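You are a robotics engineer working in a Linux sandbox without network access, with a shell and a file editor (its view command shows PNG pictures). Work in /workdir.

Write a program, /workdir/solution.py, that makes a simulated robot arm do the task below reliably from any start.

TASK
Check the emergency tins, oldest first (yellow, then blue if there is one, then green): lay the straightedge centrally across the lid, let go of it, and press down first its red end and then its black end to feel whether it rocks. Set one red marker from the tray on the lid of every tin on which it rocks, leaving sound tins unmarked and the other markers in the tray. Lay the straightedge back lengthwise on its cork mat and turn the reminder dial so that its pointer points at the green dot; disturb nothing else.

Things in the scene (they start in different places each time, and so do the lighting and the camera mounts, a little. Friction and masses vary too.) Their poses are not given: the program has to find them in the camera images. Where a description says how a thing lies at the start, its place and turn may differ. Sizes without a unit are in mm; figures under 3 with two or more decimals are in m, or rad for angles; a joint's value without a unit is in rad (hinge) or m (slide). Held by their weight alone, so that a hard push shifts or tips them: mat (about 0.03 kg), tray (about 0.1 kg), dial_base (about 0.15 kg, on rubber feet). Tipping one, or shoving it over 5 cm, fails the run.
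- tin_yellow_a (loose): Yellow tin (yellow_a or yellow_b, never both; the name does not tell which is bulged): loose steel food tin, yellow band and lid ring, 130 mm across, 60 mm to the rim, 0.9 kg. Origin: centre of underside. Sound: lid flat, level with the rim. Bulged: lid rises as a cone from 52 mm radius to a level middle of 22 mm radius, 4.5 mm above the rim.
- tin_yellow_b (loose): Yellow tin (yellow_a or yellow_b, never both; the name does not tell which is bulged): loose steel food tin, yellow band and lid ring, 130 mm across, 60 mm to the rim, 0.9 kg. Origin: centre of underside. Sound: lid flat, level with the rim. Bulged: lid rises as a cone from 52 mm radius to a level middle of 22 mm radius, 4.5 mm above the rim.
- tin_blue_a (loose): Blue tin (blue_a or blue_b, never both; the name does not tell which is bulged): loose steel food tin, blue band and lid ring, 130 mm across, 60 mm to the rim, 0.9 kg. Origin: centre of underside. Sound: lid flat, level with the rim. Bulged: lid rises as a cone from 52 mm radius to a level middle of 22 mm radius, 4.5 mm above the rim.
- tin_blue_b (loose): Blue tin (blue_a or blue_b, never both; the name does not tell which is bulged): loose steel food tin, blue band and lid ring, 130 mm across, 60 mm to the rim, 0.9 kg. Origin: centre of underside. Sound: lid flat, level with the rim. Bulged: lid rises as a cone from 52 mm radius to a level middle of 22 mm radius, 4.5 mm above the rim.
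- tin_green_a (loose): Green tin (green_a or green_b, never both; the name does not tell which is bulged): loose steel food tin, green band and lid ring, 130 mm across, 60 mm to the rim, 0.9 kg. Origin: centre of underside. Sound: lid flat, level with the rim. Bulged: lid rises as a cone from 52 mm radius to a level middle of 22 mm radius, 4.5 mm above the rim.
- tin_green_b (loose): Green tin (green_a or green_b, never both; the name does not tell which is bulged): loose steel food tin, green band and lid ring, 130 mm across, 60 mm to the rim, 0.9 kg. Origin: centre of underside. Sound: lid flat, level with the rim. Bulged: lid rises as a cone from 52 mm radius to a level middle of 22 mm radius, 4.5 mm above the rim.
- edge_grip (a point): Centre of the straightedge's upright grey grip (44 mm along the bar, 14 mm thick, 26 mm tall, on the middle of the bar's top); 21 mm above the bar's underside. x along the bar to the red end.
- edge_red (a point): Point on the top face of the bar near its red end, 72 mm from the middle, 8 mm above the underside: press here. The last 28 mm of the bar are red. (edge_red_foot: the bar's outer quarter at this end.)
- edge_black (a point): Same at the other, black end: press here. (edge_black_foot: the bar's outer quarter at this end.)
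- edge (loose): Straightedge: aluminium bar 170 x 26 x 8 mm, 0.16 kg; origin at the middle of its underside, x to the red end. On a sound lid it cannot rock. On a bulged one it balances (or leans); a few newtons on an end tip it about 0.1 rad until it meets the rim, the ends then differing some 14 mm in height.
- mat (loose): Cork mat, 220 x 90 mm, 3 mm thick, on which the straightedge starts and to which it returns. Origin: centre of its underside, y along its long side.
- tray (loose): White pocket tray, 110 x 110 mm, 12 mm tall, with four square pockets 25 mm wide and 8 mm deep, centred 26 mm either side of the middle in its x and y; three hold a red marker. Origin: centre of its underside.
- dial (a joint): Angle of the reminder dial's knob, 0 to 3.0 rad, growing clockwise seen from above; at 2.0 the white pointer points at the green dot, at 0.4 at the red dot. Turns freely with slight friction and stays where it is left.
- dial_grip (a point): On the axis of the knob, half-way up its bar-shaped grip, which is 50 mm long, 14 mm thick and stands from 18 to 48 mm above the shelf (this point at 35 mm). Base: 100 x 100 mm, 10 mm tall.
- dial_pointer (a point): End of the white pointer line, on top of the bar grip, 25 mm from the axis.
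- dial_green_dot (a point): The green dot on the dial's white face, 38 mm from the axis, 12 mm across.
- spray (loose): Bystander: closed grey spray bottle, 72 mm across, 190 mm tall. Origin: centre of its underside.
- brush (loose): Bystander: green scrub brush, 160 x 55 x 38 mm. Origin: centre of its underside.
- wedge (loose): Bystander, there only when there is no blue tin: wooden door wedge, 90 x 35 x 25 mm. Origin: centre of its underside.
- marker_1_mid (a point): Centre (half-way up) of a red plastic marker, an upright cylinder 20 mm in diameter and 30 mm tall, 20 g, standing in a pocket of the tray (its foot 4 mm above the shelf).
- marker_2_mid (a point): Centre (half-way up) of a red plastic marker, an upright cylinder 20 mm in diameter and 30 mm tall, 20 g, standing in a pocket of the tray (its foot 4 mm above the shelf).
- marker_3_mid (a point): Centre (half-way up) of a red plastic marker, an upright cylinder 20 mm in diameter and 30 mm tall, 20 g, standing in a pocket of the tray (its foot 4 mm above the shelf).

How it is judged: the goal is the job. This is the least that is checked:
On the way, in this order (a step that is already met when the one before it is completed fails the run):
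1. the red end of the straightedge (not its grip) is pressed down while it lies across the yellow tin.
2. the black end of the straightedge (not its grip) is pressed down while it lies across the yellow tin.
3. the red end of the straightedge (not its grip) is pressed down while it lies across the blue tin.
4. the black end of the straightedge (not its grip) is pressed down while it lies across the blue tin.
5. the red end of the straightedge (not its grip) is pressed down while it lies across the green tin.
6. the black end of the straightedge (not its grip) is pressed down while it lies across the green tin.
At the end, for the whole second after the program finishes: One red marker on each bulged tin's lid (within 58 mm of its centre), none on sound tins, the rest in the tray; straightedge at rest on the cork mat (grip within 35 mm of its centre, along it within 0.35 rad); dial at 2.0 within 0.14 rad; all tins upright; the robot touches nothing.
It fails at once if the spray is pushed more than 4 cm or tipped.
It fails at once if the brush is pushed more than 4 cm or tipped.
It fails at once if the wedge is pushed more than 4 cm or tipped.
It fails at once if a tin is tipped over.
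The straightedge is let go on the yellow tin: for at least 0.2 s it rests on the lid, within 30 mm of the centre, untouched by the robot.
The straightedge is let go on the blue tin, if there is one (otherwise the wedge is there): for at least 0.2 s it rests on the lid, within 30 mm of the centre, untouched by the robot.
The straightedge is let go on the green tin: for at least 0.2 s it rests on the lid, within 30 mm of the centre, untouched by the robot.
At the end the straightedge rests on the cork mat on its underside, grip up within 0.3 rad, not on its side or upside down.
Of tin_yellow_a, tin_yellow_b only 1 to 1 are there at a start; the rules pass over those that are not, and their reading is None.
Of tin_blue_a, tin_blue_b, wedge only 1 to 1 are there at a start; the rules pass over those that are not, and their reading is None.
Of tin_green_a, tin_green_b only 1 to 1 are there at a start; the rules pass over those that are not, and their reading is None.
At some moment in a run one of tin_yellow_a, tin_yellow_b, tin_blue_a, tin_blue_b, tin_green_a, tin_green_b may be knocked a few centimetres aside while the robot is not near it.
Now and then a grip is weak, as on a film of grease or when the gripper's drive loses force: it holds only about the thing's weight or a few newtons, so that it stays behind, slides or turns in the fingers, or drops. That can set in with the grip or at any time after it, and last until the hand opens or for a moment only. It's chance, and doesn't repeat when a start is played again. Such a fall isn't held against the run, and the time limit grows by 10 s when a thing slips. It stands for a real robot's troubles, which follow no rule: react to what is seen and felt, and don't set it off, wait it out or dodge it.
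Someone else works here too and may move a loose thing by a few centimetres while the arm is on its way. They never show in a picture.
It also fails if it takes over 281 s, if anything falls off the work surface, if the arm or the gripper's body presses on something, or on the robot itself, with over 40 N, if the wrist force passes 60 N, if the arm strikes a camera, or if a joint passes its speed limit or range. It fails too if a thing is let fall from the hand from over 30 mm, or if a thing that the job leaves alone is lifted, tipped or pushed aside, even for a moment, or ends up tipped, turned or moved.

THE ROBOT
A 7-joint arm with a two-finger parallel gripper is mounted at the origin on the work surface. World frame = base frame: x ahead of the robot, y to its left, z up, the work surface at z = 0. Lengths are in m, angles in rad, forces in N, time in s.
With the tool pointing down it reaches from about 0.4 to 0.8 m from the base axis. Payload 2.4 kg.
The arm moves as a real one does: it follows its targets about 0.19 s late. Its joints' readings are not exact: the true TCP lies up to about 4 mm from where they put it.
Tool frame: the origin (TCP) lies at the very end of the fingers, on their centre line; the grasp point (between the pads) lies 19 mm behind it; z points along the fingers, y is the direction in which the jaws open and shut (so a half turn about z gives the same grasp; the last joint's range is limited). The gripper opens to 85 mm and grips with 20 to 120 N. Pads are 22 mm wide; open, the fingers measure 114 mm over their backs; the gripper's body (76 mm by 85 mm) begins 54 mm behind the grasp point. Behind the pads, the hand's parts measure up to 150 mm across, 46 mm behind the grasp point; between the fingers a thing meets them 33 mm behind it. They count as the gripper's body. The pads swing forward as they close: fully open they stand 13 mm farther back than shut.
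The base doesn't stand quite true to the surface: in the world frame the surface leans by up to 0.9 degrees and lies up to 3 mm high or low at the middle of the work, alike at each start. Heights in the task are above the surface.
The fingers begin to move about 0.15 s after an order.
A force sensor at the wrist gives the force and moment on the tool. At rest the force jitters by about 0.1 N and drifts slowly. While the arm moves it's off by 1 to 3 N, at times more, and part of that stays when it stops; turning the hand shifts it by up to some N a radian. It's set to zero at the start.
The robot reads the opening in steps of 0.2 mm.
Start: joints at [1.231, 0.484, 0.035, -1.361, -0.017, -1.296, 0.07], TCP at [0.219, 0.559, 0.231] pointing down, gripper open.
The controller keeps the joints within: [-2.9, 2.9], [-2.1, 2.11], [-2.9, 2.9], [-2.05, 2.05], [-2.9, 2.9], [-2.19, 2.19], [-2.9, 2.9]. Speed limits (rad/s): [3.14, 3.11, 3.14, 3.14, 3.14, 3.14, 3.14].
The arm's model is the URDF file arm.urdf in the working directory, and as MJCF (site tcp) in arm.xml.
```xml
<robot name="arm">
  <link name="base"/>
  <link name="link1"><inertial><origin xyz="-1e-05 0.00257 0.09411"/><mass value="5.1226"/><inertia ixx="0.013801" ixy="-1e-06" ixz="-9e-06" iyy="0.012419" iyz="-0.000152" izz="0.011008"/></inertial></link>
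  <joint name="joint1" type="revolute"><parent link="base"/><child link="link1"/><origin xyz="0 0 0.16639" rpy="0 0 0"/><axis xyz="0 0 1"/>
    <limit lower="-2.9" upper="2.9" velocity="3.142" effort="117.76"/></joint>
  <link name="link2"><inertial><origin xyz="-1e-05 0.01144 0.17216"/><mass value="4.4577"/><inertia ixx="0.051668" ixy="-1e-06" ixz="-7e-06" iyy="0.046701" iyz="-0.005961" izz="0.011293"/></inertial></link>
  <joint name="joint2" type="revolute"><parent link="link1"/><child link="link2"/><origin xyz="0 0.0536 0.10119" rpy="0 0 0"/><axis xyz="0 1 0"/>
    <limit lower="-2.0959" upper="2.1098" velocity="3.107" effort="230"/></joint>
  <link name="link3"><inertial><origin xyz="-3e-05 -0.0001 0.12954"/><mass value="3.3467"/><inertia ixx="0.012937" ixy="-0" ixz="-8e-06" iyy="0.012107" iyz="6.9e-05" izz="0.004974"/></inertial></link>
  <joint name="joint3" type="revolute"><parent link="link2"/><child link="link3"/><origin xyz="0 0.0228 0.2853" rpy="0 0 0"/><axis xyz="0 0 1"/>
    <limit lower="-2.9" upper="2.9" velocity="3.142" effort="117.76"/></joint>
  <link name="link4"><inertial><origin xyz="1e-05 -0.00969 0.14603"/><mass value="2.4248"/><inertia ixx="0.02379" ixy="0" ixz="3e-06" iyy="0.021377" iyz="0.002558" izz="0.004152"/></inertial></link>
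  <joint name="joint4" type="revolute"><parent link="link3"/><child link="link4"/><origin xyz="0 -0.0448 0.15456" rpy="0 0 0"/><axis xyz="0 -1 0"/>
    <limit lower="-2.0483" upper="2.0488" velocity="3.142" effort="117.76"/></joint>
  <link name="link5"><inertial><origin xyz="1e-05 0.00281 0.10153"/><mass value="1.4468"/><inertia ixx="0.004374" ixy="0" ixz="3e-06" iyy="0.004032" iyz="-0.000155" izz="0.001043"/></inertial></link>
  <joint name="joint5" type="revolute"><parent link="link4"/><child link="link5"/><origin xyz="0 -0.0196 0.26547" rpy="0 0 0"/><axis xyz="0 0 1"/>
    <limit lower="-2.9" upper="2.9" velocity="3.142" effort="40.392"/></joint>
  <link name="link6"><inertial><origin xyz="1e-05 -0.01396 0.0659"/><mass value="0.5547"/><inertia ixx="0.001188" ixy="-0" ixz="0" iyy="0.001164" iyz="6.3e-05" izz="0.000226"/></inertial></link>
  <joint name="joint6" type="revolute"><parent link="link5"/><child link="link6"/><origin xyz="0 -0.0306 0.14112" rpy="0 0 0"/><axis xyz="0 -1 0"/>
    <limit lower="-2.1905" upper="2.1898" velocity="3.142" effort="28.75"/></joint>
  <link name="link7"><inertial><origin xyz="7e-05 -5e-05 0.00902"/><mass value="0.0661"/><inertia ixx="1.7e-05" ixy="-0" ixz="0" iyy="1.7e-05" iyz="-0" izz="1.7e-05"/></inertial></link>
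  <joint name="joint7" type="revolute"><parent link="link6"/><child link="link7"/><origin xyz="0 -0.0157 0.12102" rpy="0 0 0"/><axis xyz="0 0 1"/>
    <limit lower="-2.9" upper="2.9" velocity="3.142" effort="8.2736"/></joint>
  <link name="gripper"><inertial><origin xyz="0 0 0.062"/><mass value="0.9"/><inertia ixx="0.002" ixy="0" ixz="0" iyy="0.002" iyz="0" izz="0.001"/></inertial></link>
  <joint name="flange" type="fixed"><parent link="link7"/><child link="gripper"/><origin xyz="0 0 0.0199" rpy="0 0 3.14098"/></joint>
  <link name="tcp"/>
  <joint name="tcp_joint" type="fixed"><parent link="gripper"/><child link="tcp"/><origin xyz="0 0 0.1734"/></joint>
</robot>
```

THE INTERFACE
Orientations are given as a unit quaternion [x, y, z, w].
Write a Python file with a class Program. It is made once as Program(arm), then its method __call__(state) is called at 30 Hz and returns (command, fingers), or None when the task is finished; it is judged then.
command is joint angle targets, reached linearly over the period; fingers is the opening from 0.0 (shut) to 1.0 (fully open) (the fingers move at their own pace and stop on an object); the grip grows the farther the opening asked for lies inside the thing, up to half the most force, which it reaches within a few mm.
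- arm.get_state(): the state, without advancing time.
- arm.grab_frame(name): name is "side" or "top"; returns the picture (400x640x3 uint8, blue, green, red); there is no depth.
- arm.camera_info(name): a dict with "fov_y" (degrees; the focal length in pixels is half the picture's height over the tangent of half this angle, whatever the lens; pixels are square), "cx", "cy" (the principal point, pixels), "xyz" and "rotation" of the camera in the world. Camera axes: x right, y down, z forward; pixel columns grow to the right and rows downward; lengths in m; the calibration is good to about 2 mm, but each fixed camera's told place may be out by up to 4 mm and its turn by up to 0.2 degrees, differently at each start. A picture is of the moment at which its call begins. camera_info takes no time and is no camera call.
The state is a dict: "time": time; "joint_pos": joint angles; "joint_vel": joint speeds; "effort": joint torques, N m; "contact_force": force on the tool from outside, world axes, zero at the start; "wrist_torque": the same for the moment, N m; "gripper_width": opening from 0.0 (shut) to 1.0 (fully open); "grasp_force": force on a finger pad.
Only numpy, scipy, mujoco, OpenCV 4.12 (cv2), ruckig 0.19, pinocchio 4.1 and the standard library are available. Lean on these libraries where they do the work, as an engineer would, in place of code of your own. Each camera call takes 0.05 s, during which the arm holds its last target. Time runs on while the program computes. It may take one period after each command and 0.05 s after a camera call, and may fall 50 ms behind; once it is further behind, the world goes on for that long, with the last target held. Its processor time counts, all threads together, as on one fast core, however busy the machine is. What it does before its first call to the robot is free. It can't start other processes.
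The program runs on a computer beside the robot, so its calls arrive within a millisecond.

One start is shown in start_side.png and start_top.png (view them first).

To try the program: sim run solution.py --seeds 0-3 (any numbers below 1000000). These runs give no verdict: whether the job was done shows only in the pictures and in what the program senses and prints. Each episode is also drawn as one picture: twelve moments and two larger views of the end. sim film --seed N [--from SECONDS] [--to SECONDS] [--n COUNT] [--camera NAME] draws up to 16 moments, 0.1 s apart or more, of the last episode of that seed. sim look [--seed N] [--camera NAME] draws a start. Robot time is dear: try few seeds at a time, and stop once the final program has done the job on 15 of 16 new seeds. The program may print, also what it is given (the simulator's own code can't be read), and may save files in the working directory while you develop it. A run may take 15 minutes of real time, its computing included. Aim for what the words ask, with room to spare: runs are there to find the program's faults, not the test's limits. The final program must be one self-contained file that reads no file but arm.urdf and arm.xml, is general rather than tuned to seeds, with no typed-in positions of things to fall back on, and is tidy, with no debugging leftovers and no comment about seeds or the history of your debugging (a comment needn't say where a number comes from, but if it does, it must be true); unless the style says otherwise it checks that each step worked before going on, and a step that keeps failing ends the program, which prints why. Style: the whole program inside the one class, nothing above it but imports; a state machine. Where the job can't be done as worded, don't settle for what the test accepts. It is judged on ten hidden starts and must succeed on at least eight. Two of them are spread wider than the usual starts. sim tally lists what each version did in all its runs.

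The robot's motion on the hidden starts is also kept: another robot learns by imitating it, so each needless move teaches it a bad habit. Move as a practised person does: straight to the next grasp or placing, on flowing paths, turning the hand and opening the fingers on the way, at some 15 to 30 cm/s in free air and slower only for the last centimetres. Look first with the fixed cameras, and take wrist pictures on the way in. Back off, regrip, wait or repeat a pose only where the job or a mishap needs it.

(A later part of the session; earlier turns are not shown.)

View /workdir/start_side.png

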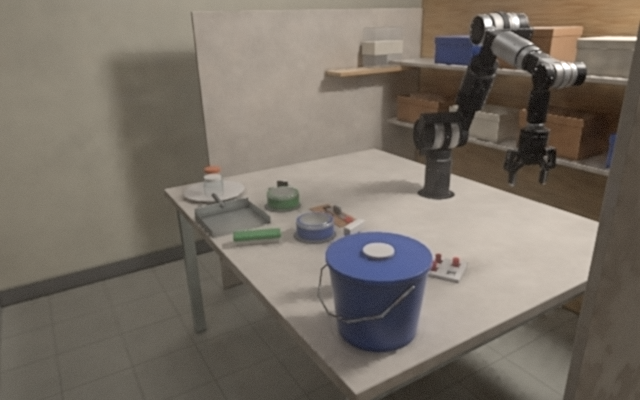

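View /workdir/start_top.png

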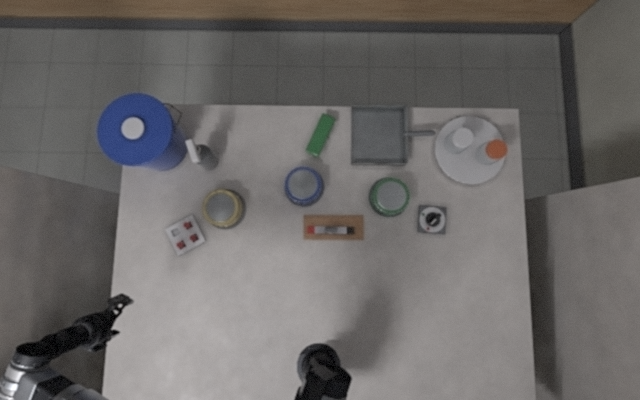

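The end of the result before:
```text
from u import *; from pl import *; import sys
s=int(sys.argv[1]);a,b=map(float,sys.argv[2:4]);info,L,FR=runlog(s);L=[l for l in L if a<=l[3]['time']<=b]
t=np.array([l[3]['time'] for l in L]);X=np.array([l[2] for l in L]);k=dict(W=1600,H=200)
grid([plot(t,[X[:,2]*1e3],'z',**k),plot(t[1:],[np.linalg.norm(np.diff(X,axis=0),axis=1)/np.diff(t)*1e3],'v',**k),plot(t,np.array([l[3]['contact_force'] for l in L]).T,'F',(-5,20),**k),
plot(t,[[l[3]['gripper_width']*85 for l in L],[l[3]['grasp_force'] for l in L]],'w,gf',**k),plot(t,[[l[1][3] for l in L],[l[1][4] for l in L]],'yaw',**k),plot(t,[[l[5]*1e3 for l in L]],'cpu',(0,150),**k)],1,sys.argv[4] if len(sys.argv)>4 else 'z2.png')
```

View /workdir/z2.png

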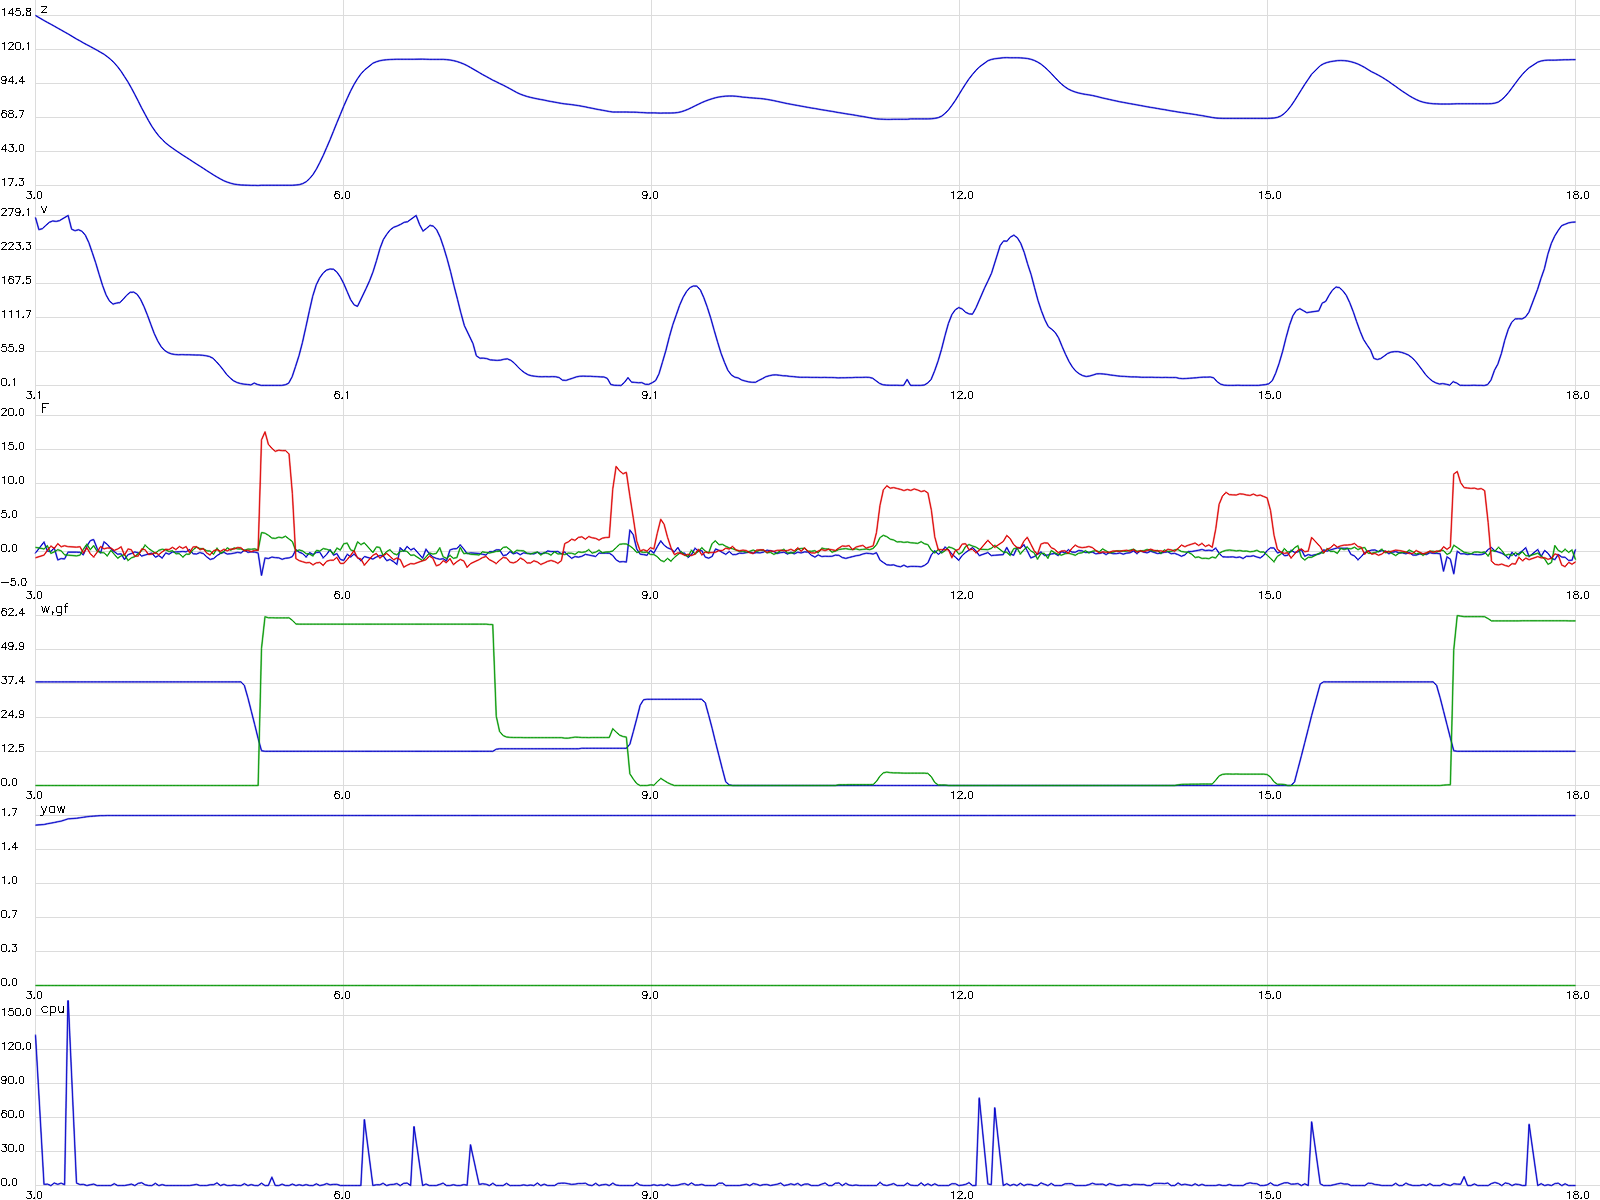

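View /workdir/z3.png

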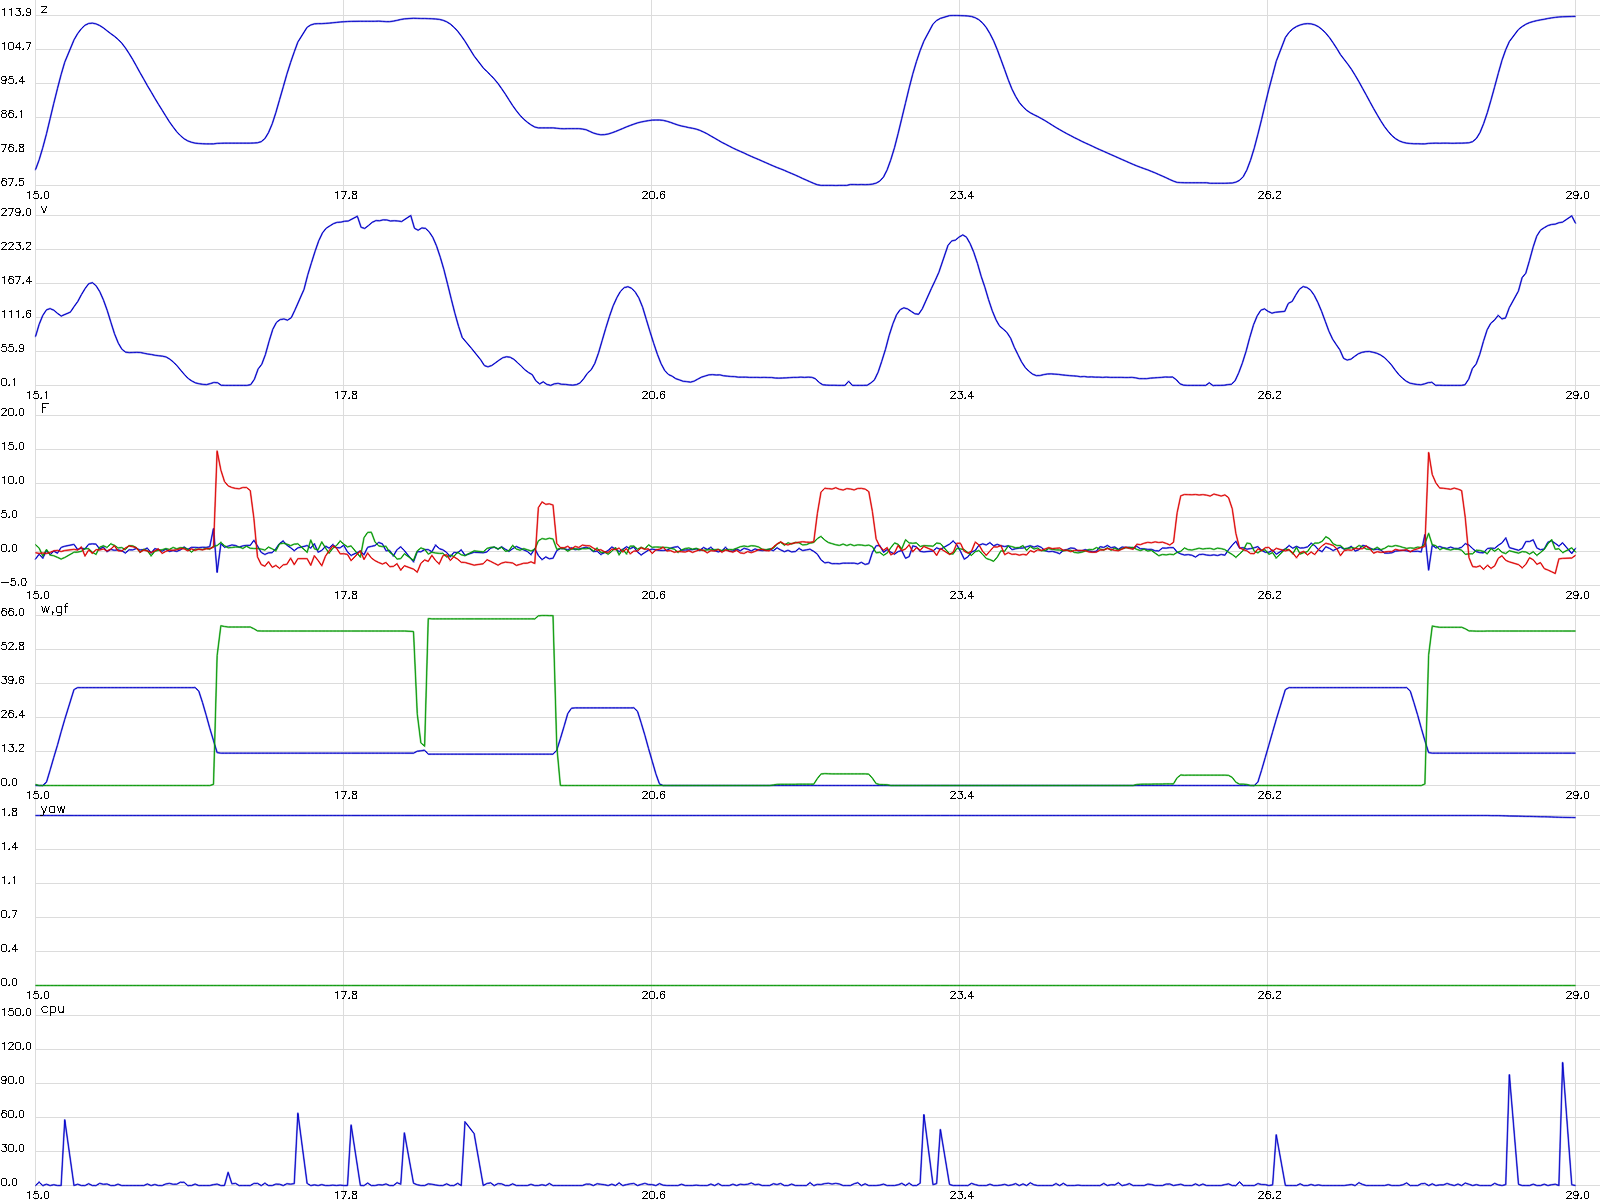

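```bash
cd /workdir && md5sum solution.py && sim run solution.py --seeds 300-307 > final2.log 2>&1; sed 's/peaks (forces smoothed over 0.04 s; joint_speed as a share of its limit)//' final2.log | grep -v printed
```

```text
ed8534427c7f8195f4ac2379592db519  solution.py
seed 300: ran (52.98 s, 0.47 s of it while the program computed)
  : {'wrist_N': 23.33, 'joint_speed': 0.42}
    The yellow tin is sound (rocking resistance [0.2  0.11] N).
    The blue tin is sound (rocking resistance [-0.16 -0.2 ] N).
    The green tin is sound (rocking resistance [-0.32 -0.2 ] N).
    Done. Marked: none.
seed 301: ran (47.58 s, 0.41 s of it while the program computed)
  : {'wrist_N': 18.62, 'joint_speed': 0.42}
    The yellow tin is sound (rocking resistance [0.39 0.02] N).
    The green tin is bulged (rocking resistance [1.1  1.47] N).
    Done. Marked: green.
seed 302: ran (50.63 s, 0.57 s of it while the program computed)
  : {'wrist_N': 20.94, 'joint_speed': 0.42}
    The yellow tin is sound (rocking resistance [-0.13 -0.09] N).
    The blue tin is sound (rocking resistance [-0.27  0.2 ] N).
    The green tin is sound (rocking resistance [0.41 0.14] N).
    Done. Marked: none.
seed 303: ran (51.09 s, 0.49 s of it while the program computed)
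  : {'wrist_N': 13.9, 'joint_speed': 0.42}
    The yellow tin is sound (rocking resistance [ 0.05 -0.27] N).
    The blue tin is sound (rocking resistance [-0.11 -0.34] N).
    The green tin is sound (rocking resistance [-0.03  0.09] N).
    Done. Marked: none.
seed 304: ran (47.16 s, 0.51 s of it while the program computed)
  : {'wrist_N': 16.73, 'joint_speed': 0.42}
    The yellow tin is sound (rocking resistance [0.12 0.31] N).
    The green tin is bulged (rocking resistance [2.09 1.91] N).
    Done. Marked: green.
seed 305: ran (54.73 s, 0.44 s of it while the program computed)
  : {'wrist_N': 14.36, 'joint_speed': 0.42}; upsets: ['tin_yellow_b knocked at 18.4 s']
    5.2 s, lift: the grip gave way.
    The yellow tin is bulged (rocking resistance [1.4  1.73] N).
    The green tin is bulged (rocking resistance [1.93 2.29] N).
    Done. Marked: green, yellow.
seed 306: ran (74.86 s, 0.59 s of it while the program computed)
  : {'wrist_N': 23.06, 'joint_speed': 0.42}
    The yellow tin is bulged (rocking resistance [1.09 2.  ] N).
    16.0 s, lift: the grip gave way.
    The blue tin is bulged (rocking resistance [1.53 1.62] N).
    The green tin is bulged (rocking resistance [1.19 1.32] N).
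    Done. Marked: blue, green, yellow.
seed 307: ran (54.88 s, 0.49 s of it while the program computed)
  : {'wrist_N': 22.96, 'joint_speed': 0.42}
    The yellow tin is bulged (rocking resistance [1.62 1.2 ] N).
    The green tin is bulged (rocking resistance [1.86 1.33] N).
    Done. Marked: green, yellow.
seed 300 drawn, picture: /workdir/pics/film_159_300.png
seed 301 drawn, picture: /workdir/pics/film_159_301.png
seed 302 drawn, picture: /workdir/pics/film_159_302.png
seed 303 drawn, picture: /workdir/pics/film_159_303.png
seed 304 drawn, picture: /workdir/pics/film_159_304.png
seed 305 drawn, picture: /workdir/pics/film_159_305.png
seed 306 drawn, picture: /workdir/pics/film_159_306.png
seed 307 drawn, picture: /workdir/pics/film_159_307.png
8 run
```

```bash
cd /workdir && sim run solution.py --seeds 308-315 > final3.log 2>&1; sed 's/peaks (forces smoothed over 0.04 s; joint_speed as a share of its limit)//' final3.log | grep -v printed
```

```text
seed 308: ran (72.62 s, 2.13 s of it while the program computed)
  : {'wrist_N': 17.99, 'joint_speed': 0.46}; upsets: ['tin_blue_a knocked at 49.0 s']
    5.9 s, lay_edge: the thing slipped out of the fingers.
    The yellow tin is bulged (rocking resistance [1.96 2.09] N).
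    The blue tin is bulged (rocking resistance [1.78 1.99] N).
    The green tin is sound (rocking resistance [-0.32 -0.01] N).
    Done. Marked: blue, yellow.
seed 309: ran (60.41 s, 0.79 s of it while the program computed)
  : {'wrist_N': 15.14, 'joint_speed': 0.42}; upsets: ['tin_yellow_a knocked at 38.6 s']
    The yellow tin is sound (rocking resistance [-0.08  0.11] N).
    The blue tin is sound (rocking resistance [ 0.03 -0.04] N).
    28.7 s, lift: the grip gave way.
    The green tin is bulged (rocking resistance [1.98 1.73] N).
    Done. Marked: green.
seed 310: ran (40.93 s, 0.68 s of it while the program computed)
  : {'wrist_N': 12.8, 'joint_speed': 0.42}
    The yellow tin is sound (rocking resistance [ 0.02 -0.32] N).
    The green tin is sound (rocking resistance [-0.32 -0.65] N).
    Done. Marked: none.
seed 311: ran (52.34 s, 0.74 s of it while the program computed)
  : {'wrist_N': 22.66, 'joint_speed': 0.42}; upsets: ['tin_blue_b knocked at 35.1 s']
    The yellow tin is sound (rocking resistance [0.09 0.21] N).
    The blue tin is sound (rocking resistance [ 0.15 -0.17] N).
    The green tin is sound (rocking resistance [ 0.18 -0.78] N).
    Done. Marked: none.
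seed 312: ran (48.18 s, 0.64 s of it while the program computed)
  : {'wrist_N': 16.78, 'joint_speed': 0.42}; upsets: ['tin_yellow_b knocked at 22.7 s']
    The yellow tin is bulged (rocking resistance [1.53 2.1 ] N).
    The green tin is sound (rocking resistance [ 0.19 -0.28] N).
    Done. Marked: yellow.
seed 313: ran (69.75 s, 0.78 s of it while the program computed)
  : {'wrist_N': 14.94, 'joint_speed': 0.42}; upsets: ['tin_green_b knocked at 52.8 s']
    The yellow tin is bulged (rocking resistance [1.4  1.69] N).
    The blue tin is sound (rocking resistance [ 0.33 -0.03] N).
    28.3 s, lift: the grip gave way.
    The green tin is bulged (rocking resistance [1.74 1.85] N).
    55.5 s, lift: the grip gave way.
    Done. Marked: green, yellow.
seed 314: ran (58.92 s, 0.68 s of it while the program computed)
  : {'wrist_N': 21.98, 'joint_speed': 0.42}; upsets: ['tin_blue_b knocked at 36.4 s']
    The yellow tin is bulged (rocking resistance [1.9  2.18] N).
    The blue tin is sound (rocking resistance [0.17 0.39] N).
    The green tin is sound (rocking resistance [ 0.39 -0.14] N).
    Done. Marked: yellow.
seed 315: ran (71.04 s, 0.46 s of it while the program computed)
  : {'wrist_N': 21.09, 'joint_speed': 0.42}; upsets: ['tin_blue_a knocked at 58.1 s']
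    The yellow tin is bulged (rocking resistance [1.77 1.55] N).
    The blue tin is bulged (rocking resistance [2.02 1.96] N).
    The green tin is bulged (rocking resistance [2.6  1.58] N).
    Done. Marked: blue, green, yellow.
seed 308 drawn, picture: /workdir/pics/film_167_308.png
seed 309 drawn, picture: /workdir/pics/film_167_309.png
seed 310 drawn, picture: /workdir/pics/film_167_310.png
seed 311 drawn, picture: /workdir/pics/film_167_311.png
seed 312 drawn, picture: /workdir/pics/film_167_312.png
seed 313 drawn, picture: /workdir/pics/film_167_313.png
seed 314 drawn, picture: /workdir/pics/film_167_314.png
seed 315 drawn, picture: /workdir/pics/film_167_315.png
8 run
```

```bash
cd /workdir && python - <<'E'
import cv2,glob,numpy as np
T=[]
for s in range(300,316):
    im=cv2.imread(sorted(glob.glob('pics/film_*_%d.png'%s))[-1])[745:1025,30:560]
    im=cv2.resize(im,None,fx=1.5,fy=1.5,interpolation=cv2.INTER_CUBIC);cv2.putText(im,str(s),(5,25),0,.8,(0,255,255),2);T.append(im)
for k,n in((0,'z.png'),(8,'z2.png')): cv2.imwrite(n,np.vstack([np.hstack(T[k+i:k+i+2]) for i in range(0,8,2)]))
E
sim film --seed 308 --from 4.5 --to 15 --n 12 --camera top
```

View /workdir/z.png

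View /workdir/z2.png

```text
picture: /workdir/pics/part_1_308.png
```

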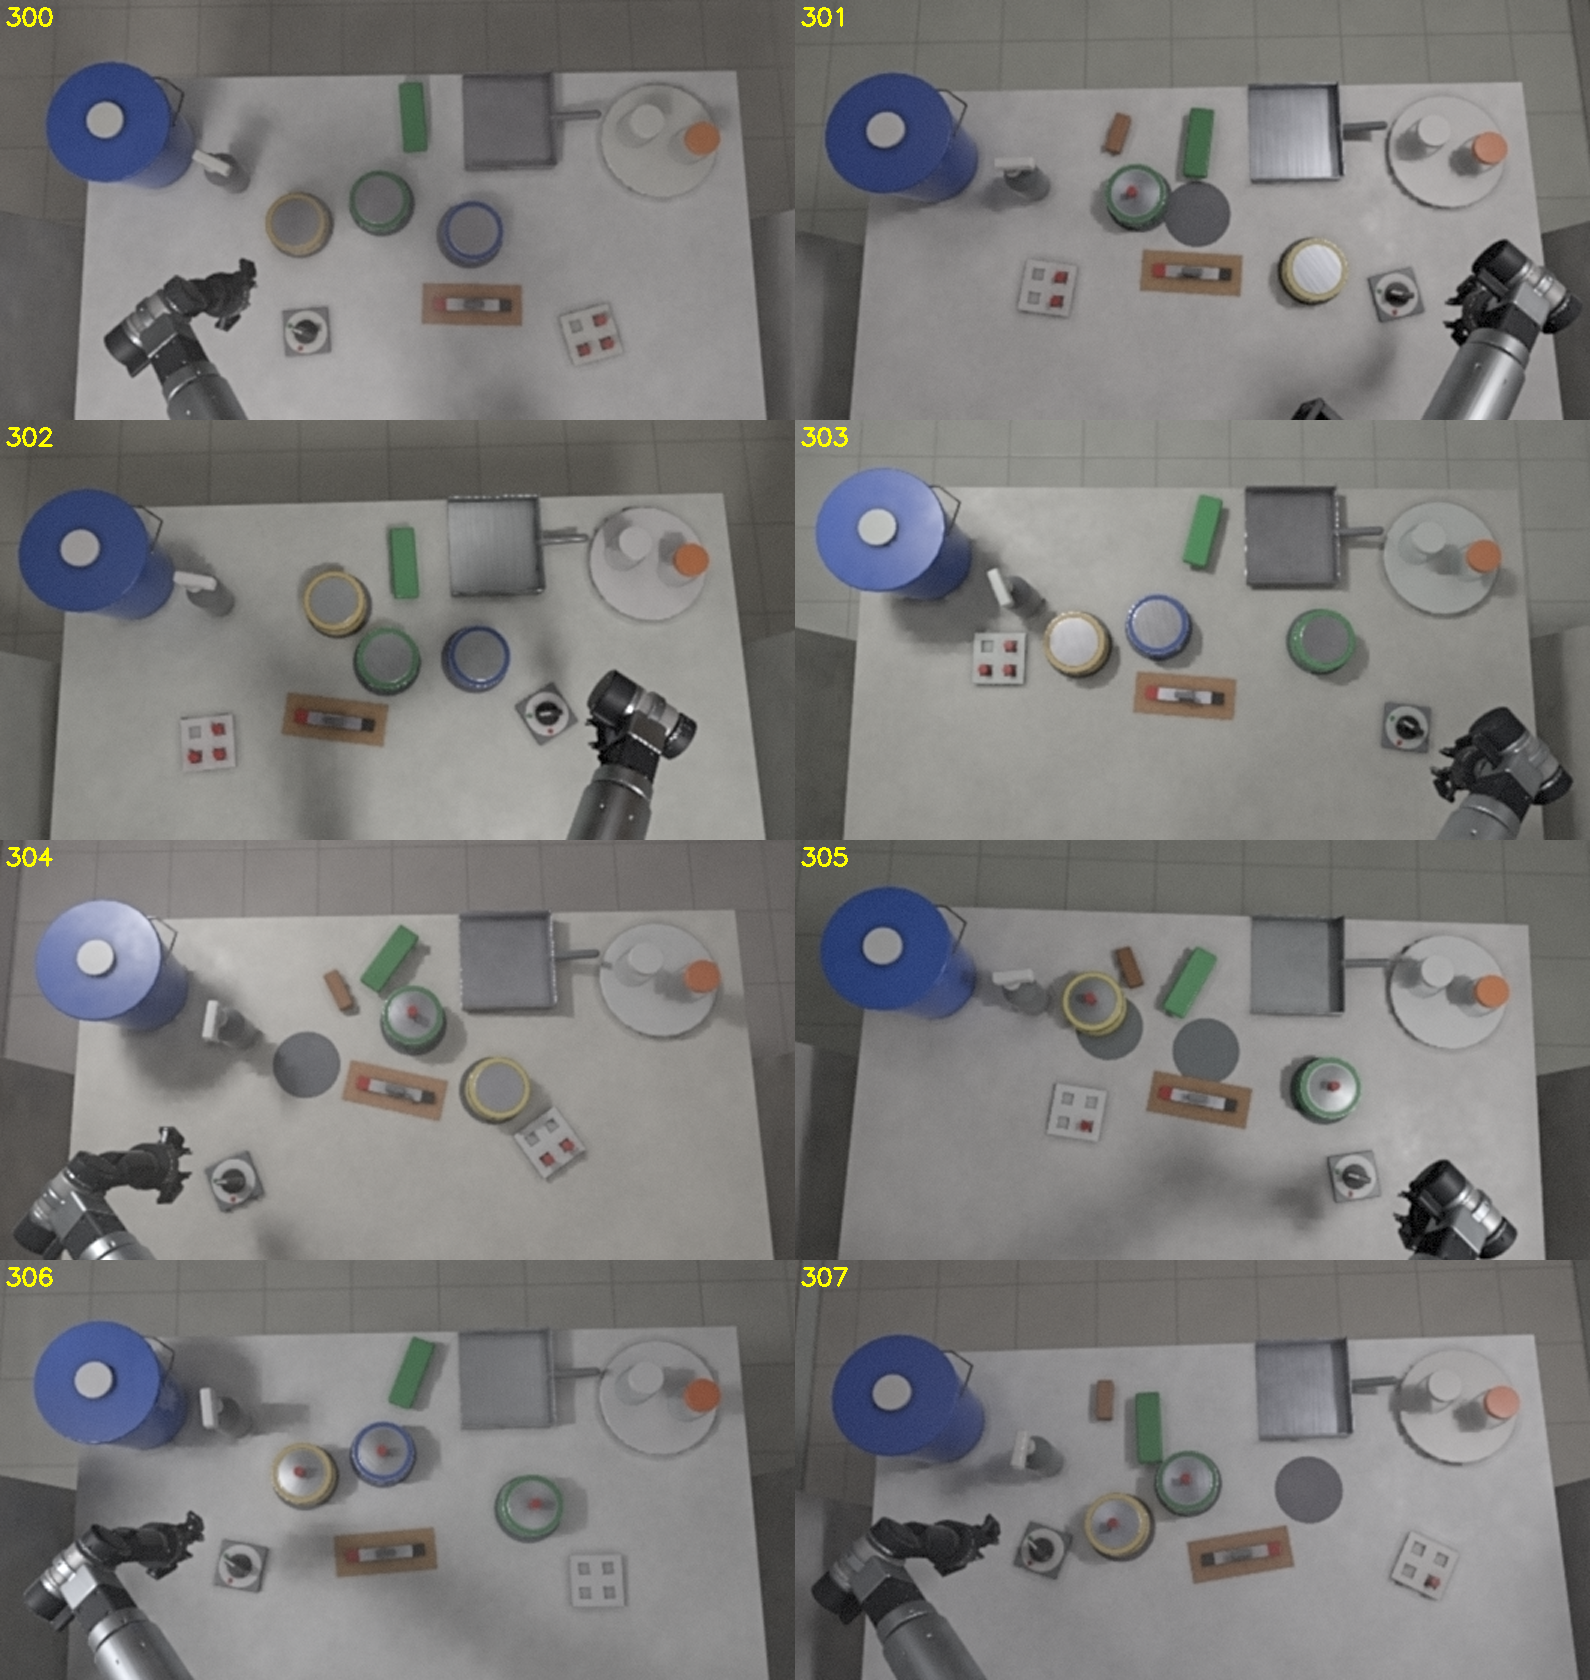

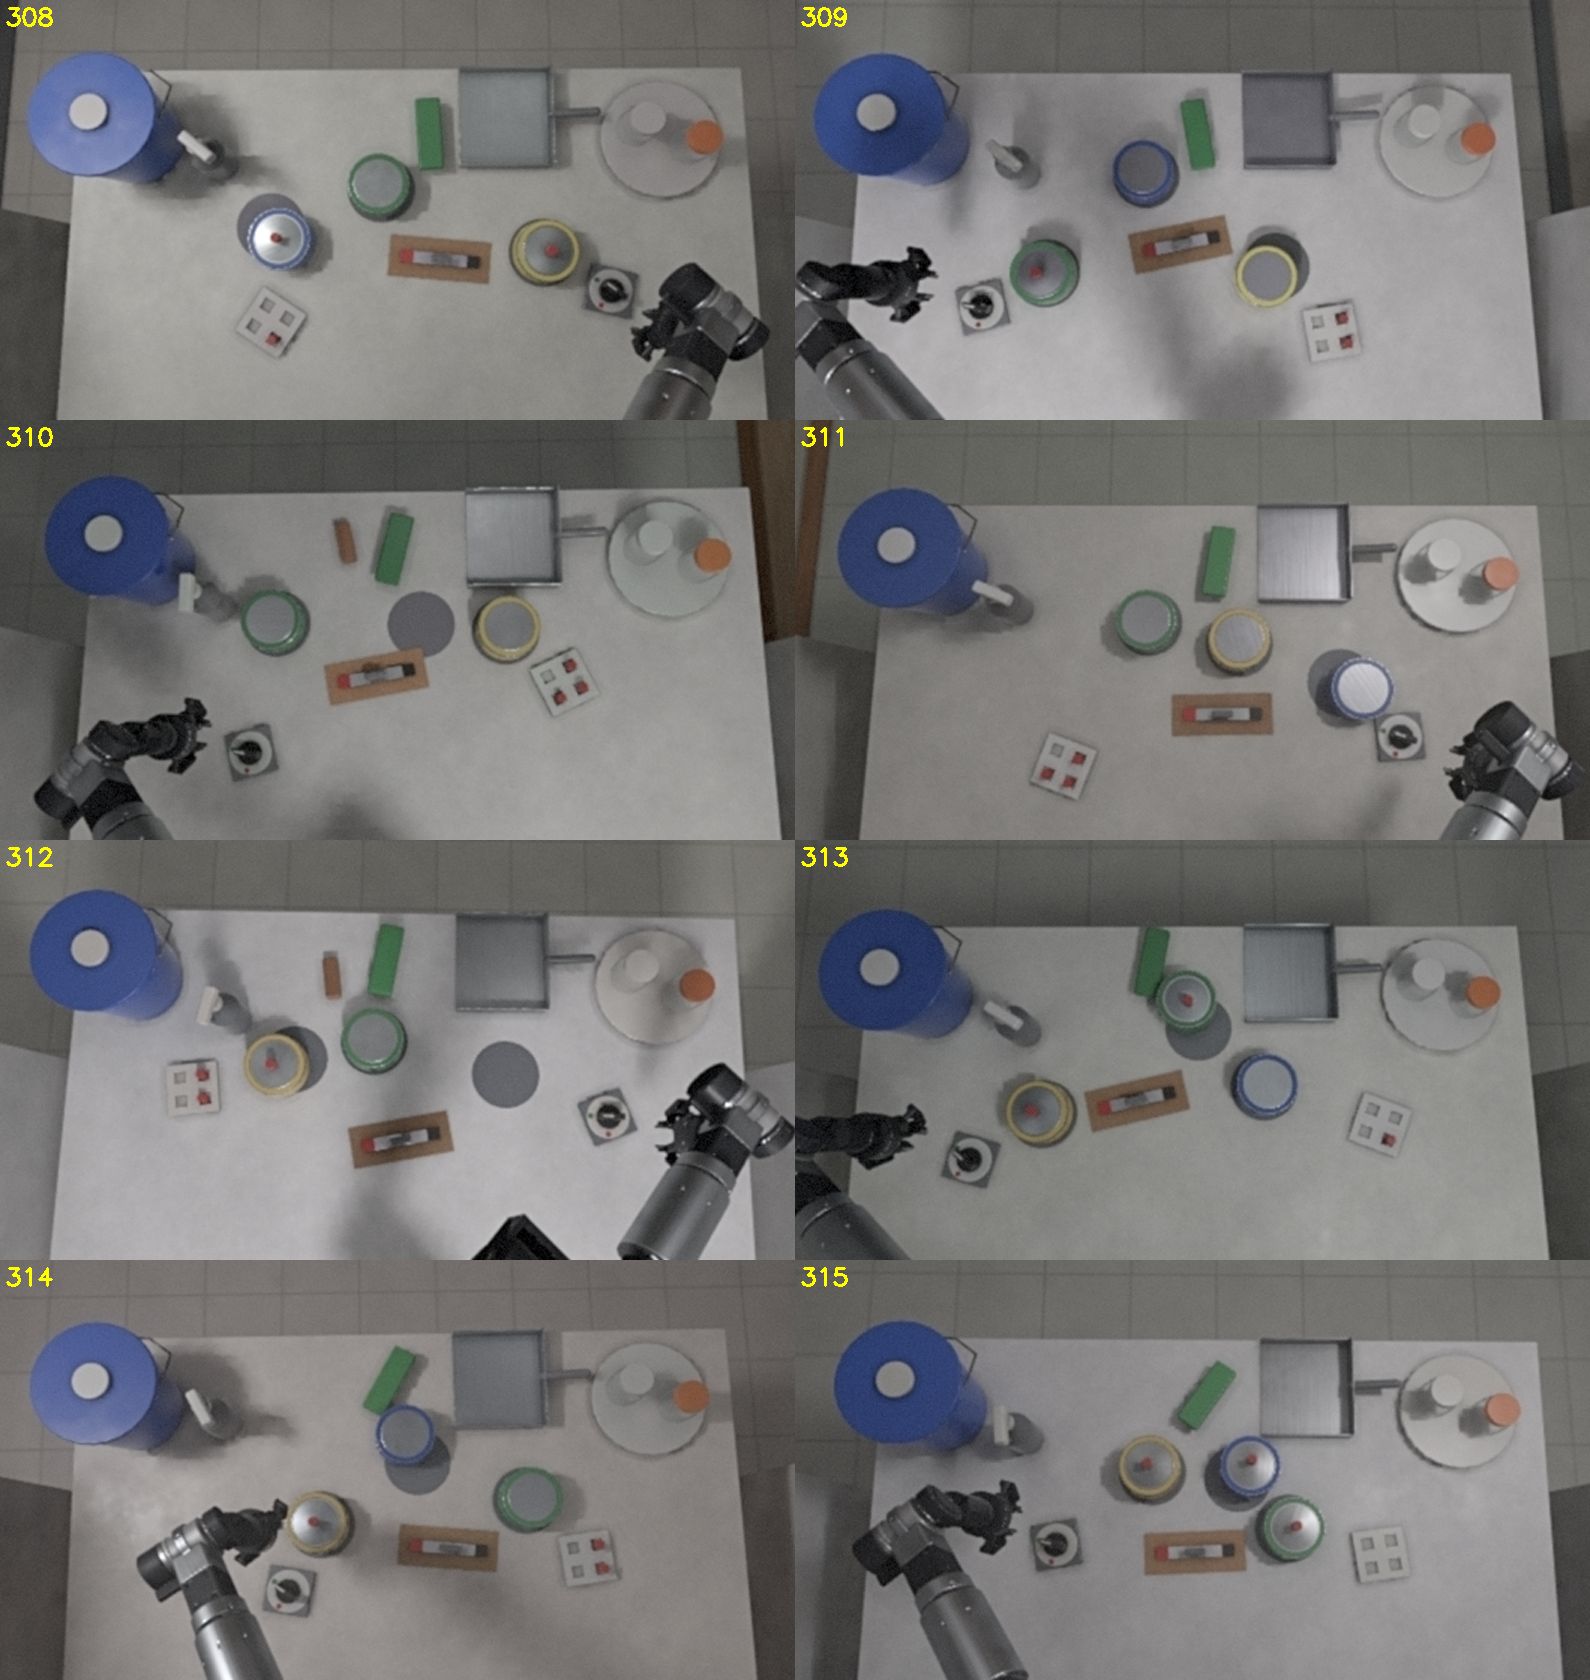

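View /workdir/pics/part_1_308.png

```bash
cd /workdir && md5sum solution.py; sim tally | tail -12; grep -in 'seed\|debug\|todo\|open(\|pickle' solution.py; python - <<'E'
import ast,re
src=open('solution.py').read();t=ast.parse(src)
print([type(n).__name__ for n in t.body][-3:], len(src.splitlines()))
names={n.name for n in ast.walk(t) if isinstance(n,ast.FunctionDef)}|set(re.findall(r'\b[A-Z][A-Z_]{2,}\b',src))|set(re.findall(r'self\.(\w+)',src))
print([n for n in names if len(re.findall(r'\b%s\b'%n,src))<2])
E
```

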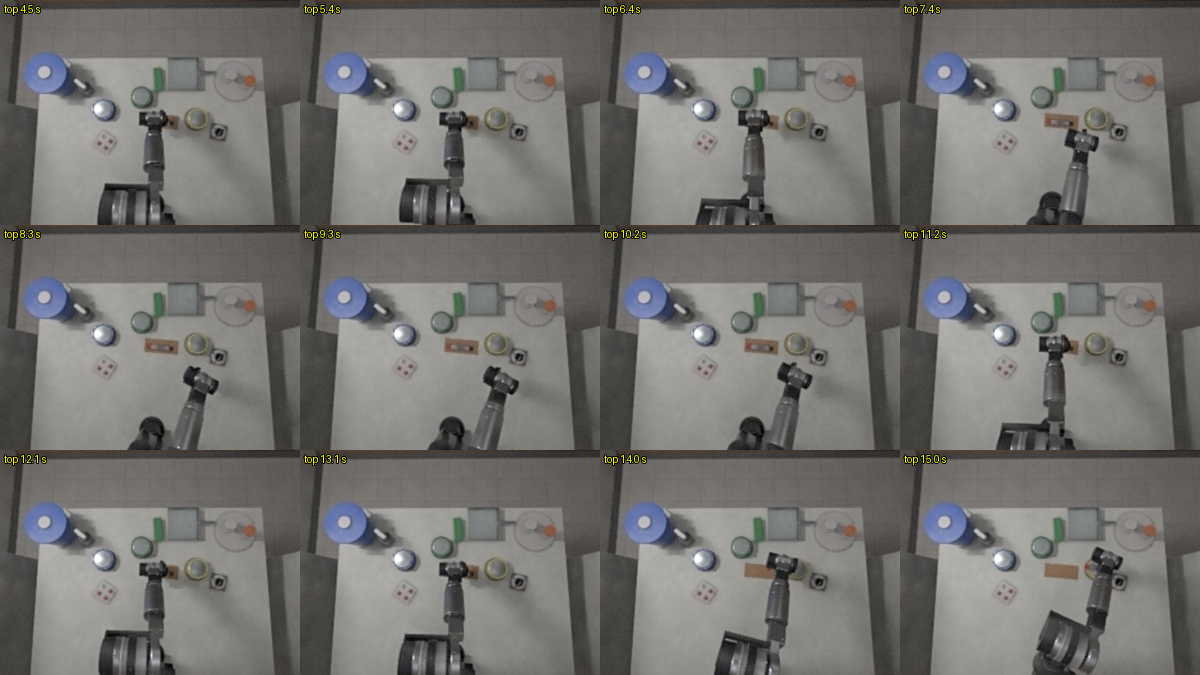

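```text
ed8534427c7f8195f4ac2379592db519  solution.py
version 6, drop_e.py: 2 runs, on seeds 4-5; peak wrist force 15 N, highest fall 59 mm, largest shift of a thing to be left alone 0 mm
version 7, drop_m.py: 2 runs, on seeds 6-7; peak wrist force 40 N, highest fall 65 mm, largest shift of a thing to be left alone 0 mm
version 8, drop_e.py: 8 runs, on seeds 4-11; peak wrist force 25 N, highest fall 76 mm, largest shift of a thing to be left alone 0 mm
version 9, drop_e.py: 8 runs, on seeds 4-11; peak wrist force 49 N, highest fall 71 mm, largest shift of a thing to be left alone 0 mm
version 10, drop_e.py: 4 runs, on seeds 4-7; peak wrist force 37 N, highest fall 60 mm, largest shift of a thing to be left alone 0 mm
version 11, drop_m.py: 4 runs, on seeds 6-9; peak wrist force 17 N, highest fall 77 mm, largest shift of a thing to be left alone 0 mm
version 12, dev.py: 12 runs, on seeds 12-23; peak wrist force 27 N, highest fall 2 mm, largest shift of a thing to be left alone 0 mm
version 13, drop_e.py: 4 runs, on seeds 5-8; peak wrist force 28 N, highest fall 74 mm, largest shift of a thing to be left alone 0 mm
version 14, dev.py: 8 runs, on seeds 13-14,18-19,29-32; peak wrist force 23 N, highest fall 0 mm, largest shift of a thing to be left alone 0 mm
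version 15, solution.py: 8 runs, on seeds 100-107; peak wrist force 27 N, highest fall 0 mm, largest shift of a thing to be left alone 27 mm
version 16, dev.py: 2 runs, on seeds 100,210; peak wrist force 22 N, highest fall 0 mm, largest shift of a thing to be left alone 11 mm
version 17, solution.py as it stands: 16 runs, on seeds 300-315; peak wrist force 23 N, highest fall 0 mm, largest shift of a thing to be left alone 16 mm
['ImportFrom', 'ImportFrom', 'ClassDef'] 1359
['RETR_EXTERNAL', 'CHAIN_APPROX_SIMPLE', 'INTER_LINEAR', 'TM_CCORR', '__call__', '__init__', 'CC_STAT_AREA', 'MORPH_CLOSE', 'INTER_CUBIC', 'INTER_AREA', 'MORPH_OPEN']
```

```bash
cd /workdir && sim tally | head -8; sim film --seed 313 --from 52.4 --to 53.6 --n 4 --camera top; sim film --seed 314 --from 36.0 --to 37.2 --n 4 --camera top; sim film --seed 107 --from 50.9 --to 52.1 --n 4 --camera top; sim film --seed 210 --from 41.9 --to 43.1 --n 4 --camera top; python -c "
import cv2,glob
for f in sorted(glob.glob('pics/part_*')): print(f,cv2.imread(f).shape)"
```

```text
versions 1-5: 89 runs
version 6, drop_e.py: 2 runs, on seeds 4-5; peak wrist force 15 N, highest fall 59 mm, largest shift of a thing to be left alone 0 mm
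version 7, drop_m.py: 2 runs, on seeds 6-7; peak wrist force 40 N, highest fall 65 mm, largest shift of a thing to be left alone 0 mm
version 8, drop_e.py: 8 runs, on seeds 4-11; peak wrist force 25 N, highest fall 76 mm, largest shift of a thing to be left alone 0 mm
version 9, drop_e.py: 8 runs, on seeds 4-11; peak wrist force 49 N, highest fall 71 mm, largest shift of a thing to be left alone 0 mm
version 10, drop_e.py: 4 runs, on seeds 4-7; peak wrist force 37 N, highest fall 60 mm, largest shift of a thing to be left alone 0 mm
version 11, drop_m.py: 4 runs, on seeds 6-9; peak wrist force 17 N, highest fall 77 mm, largest shift of a thing to be left alone 0 mm
version 12, dev.py: 12 runs, on seeds 12-23; peak wrist force 27 N, highest fall 2 mm, largest shift of a thing to be left alone 0 mm
picture: /workdir/pics/part_2_313.png
picture: /workdir/pics/part_3_314.png
picture: /workdir/pics/part_4_107.png
picture: /workdir/pics/part_5_210.png
pics/part_0_7.png (900, 1200, 3)
pics/part_1_308.png (675, 1200, 3)
pics/part_2_313.png (900, 1200, 3)
pics/part_3_314.png (900, 1200, 3)
pics/part_4_107.png (900, 1200, 3)
pics/part_5_210.png (900, 1200, 3)
```

```bash
cd /workdir && python - <<'E'
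import cv2,numpy as np
R=[]
for f in('2_313','3_314','4_107','5_210'):
    im=cv2.imread('pics/part_%s.png'%f);a,b=im[:450,:600],im[450:,600:]
    R.append(np.hstack([a,b,cv2.convertScaleAbs(cv2.absdiff(a,b),alpha=4)])[:380])
cv2.imwrite('z.png',np.vstack(R))
E
```

View /workdir/z.png

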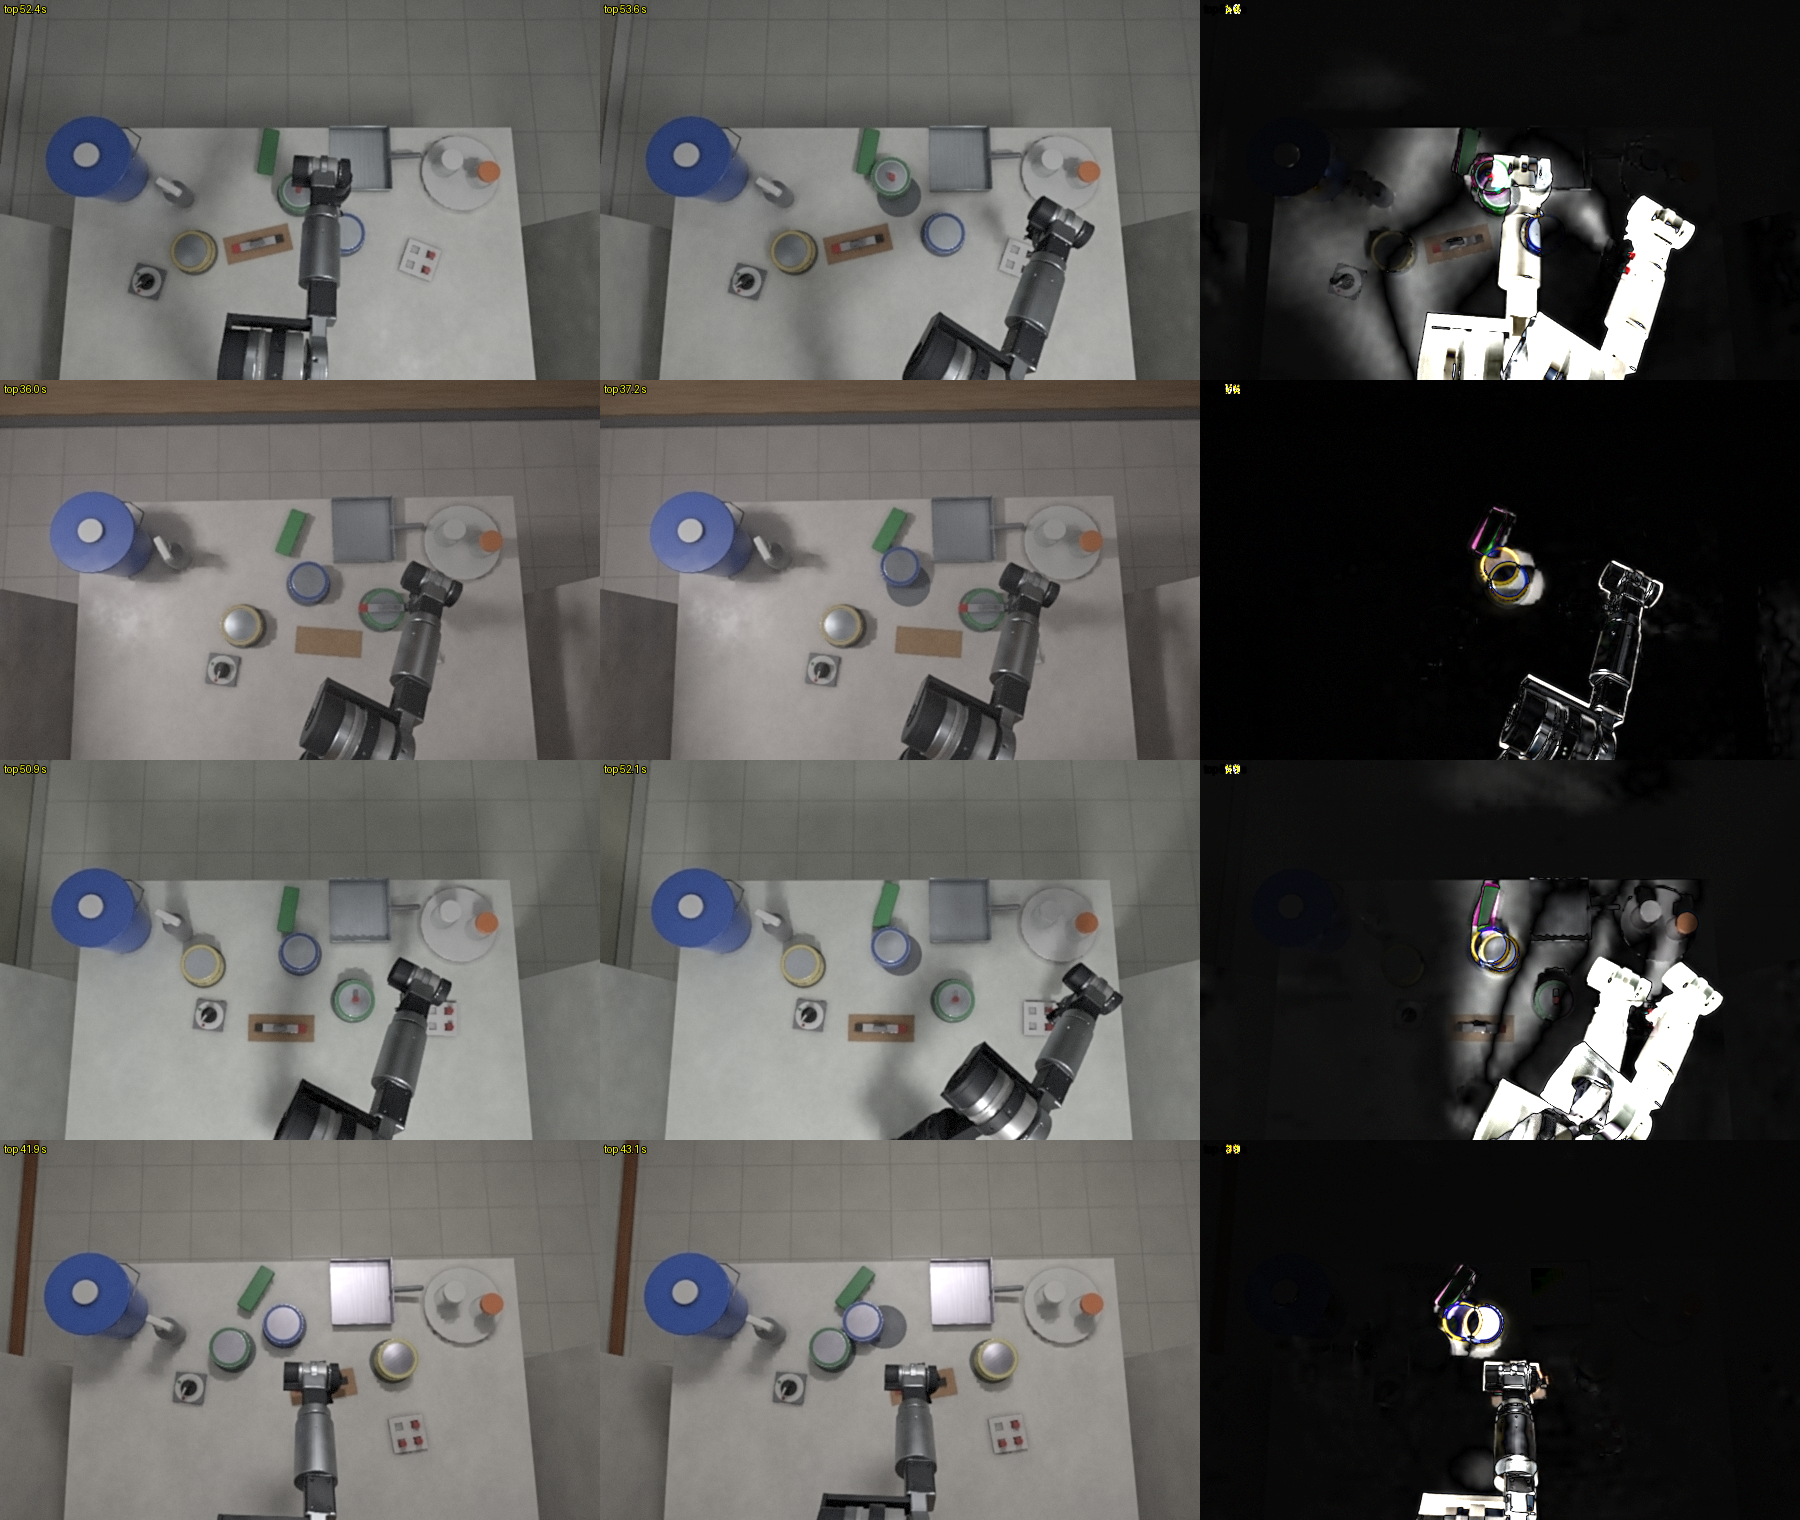

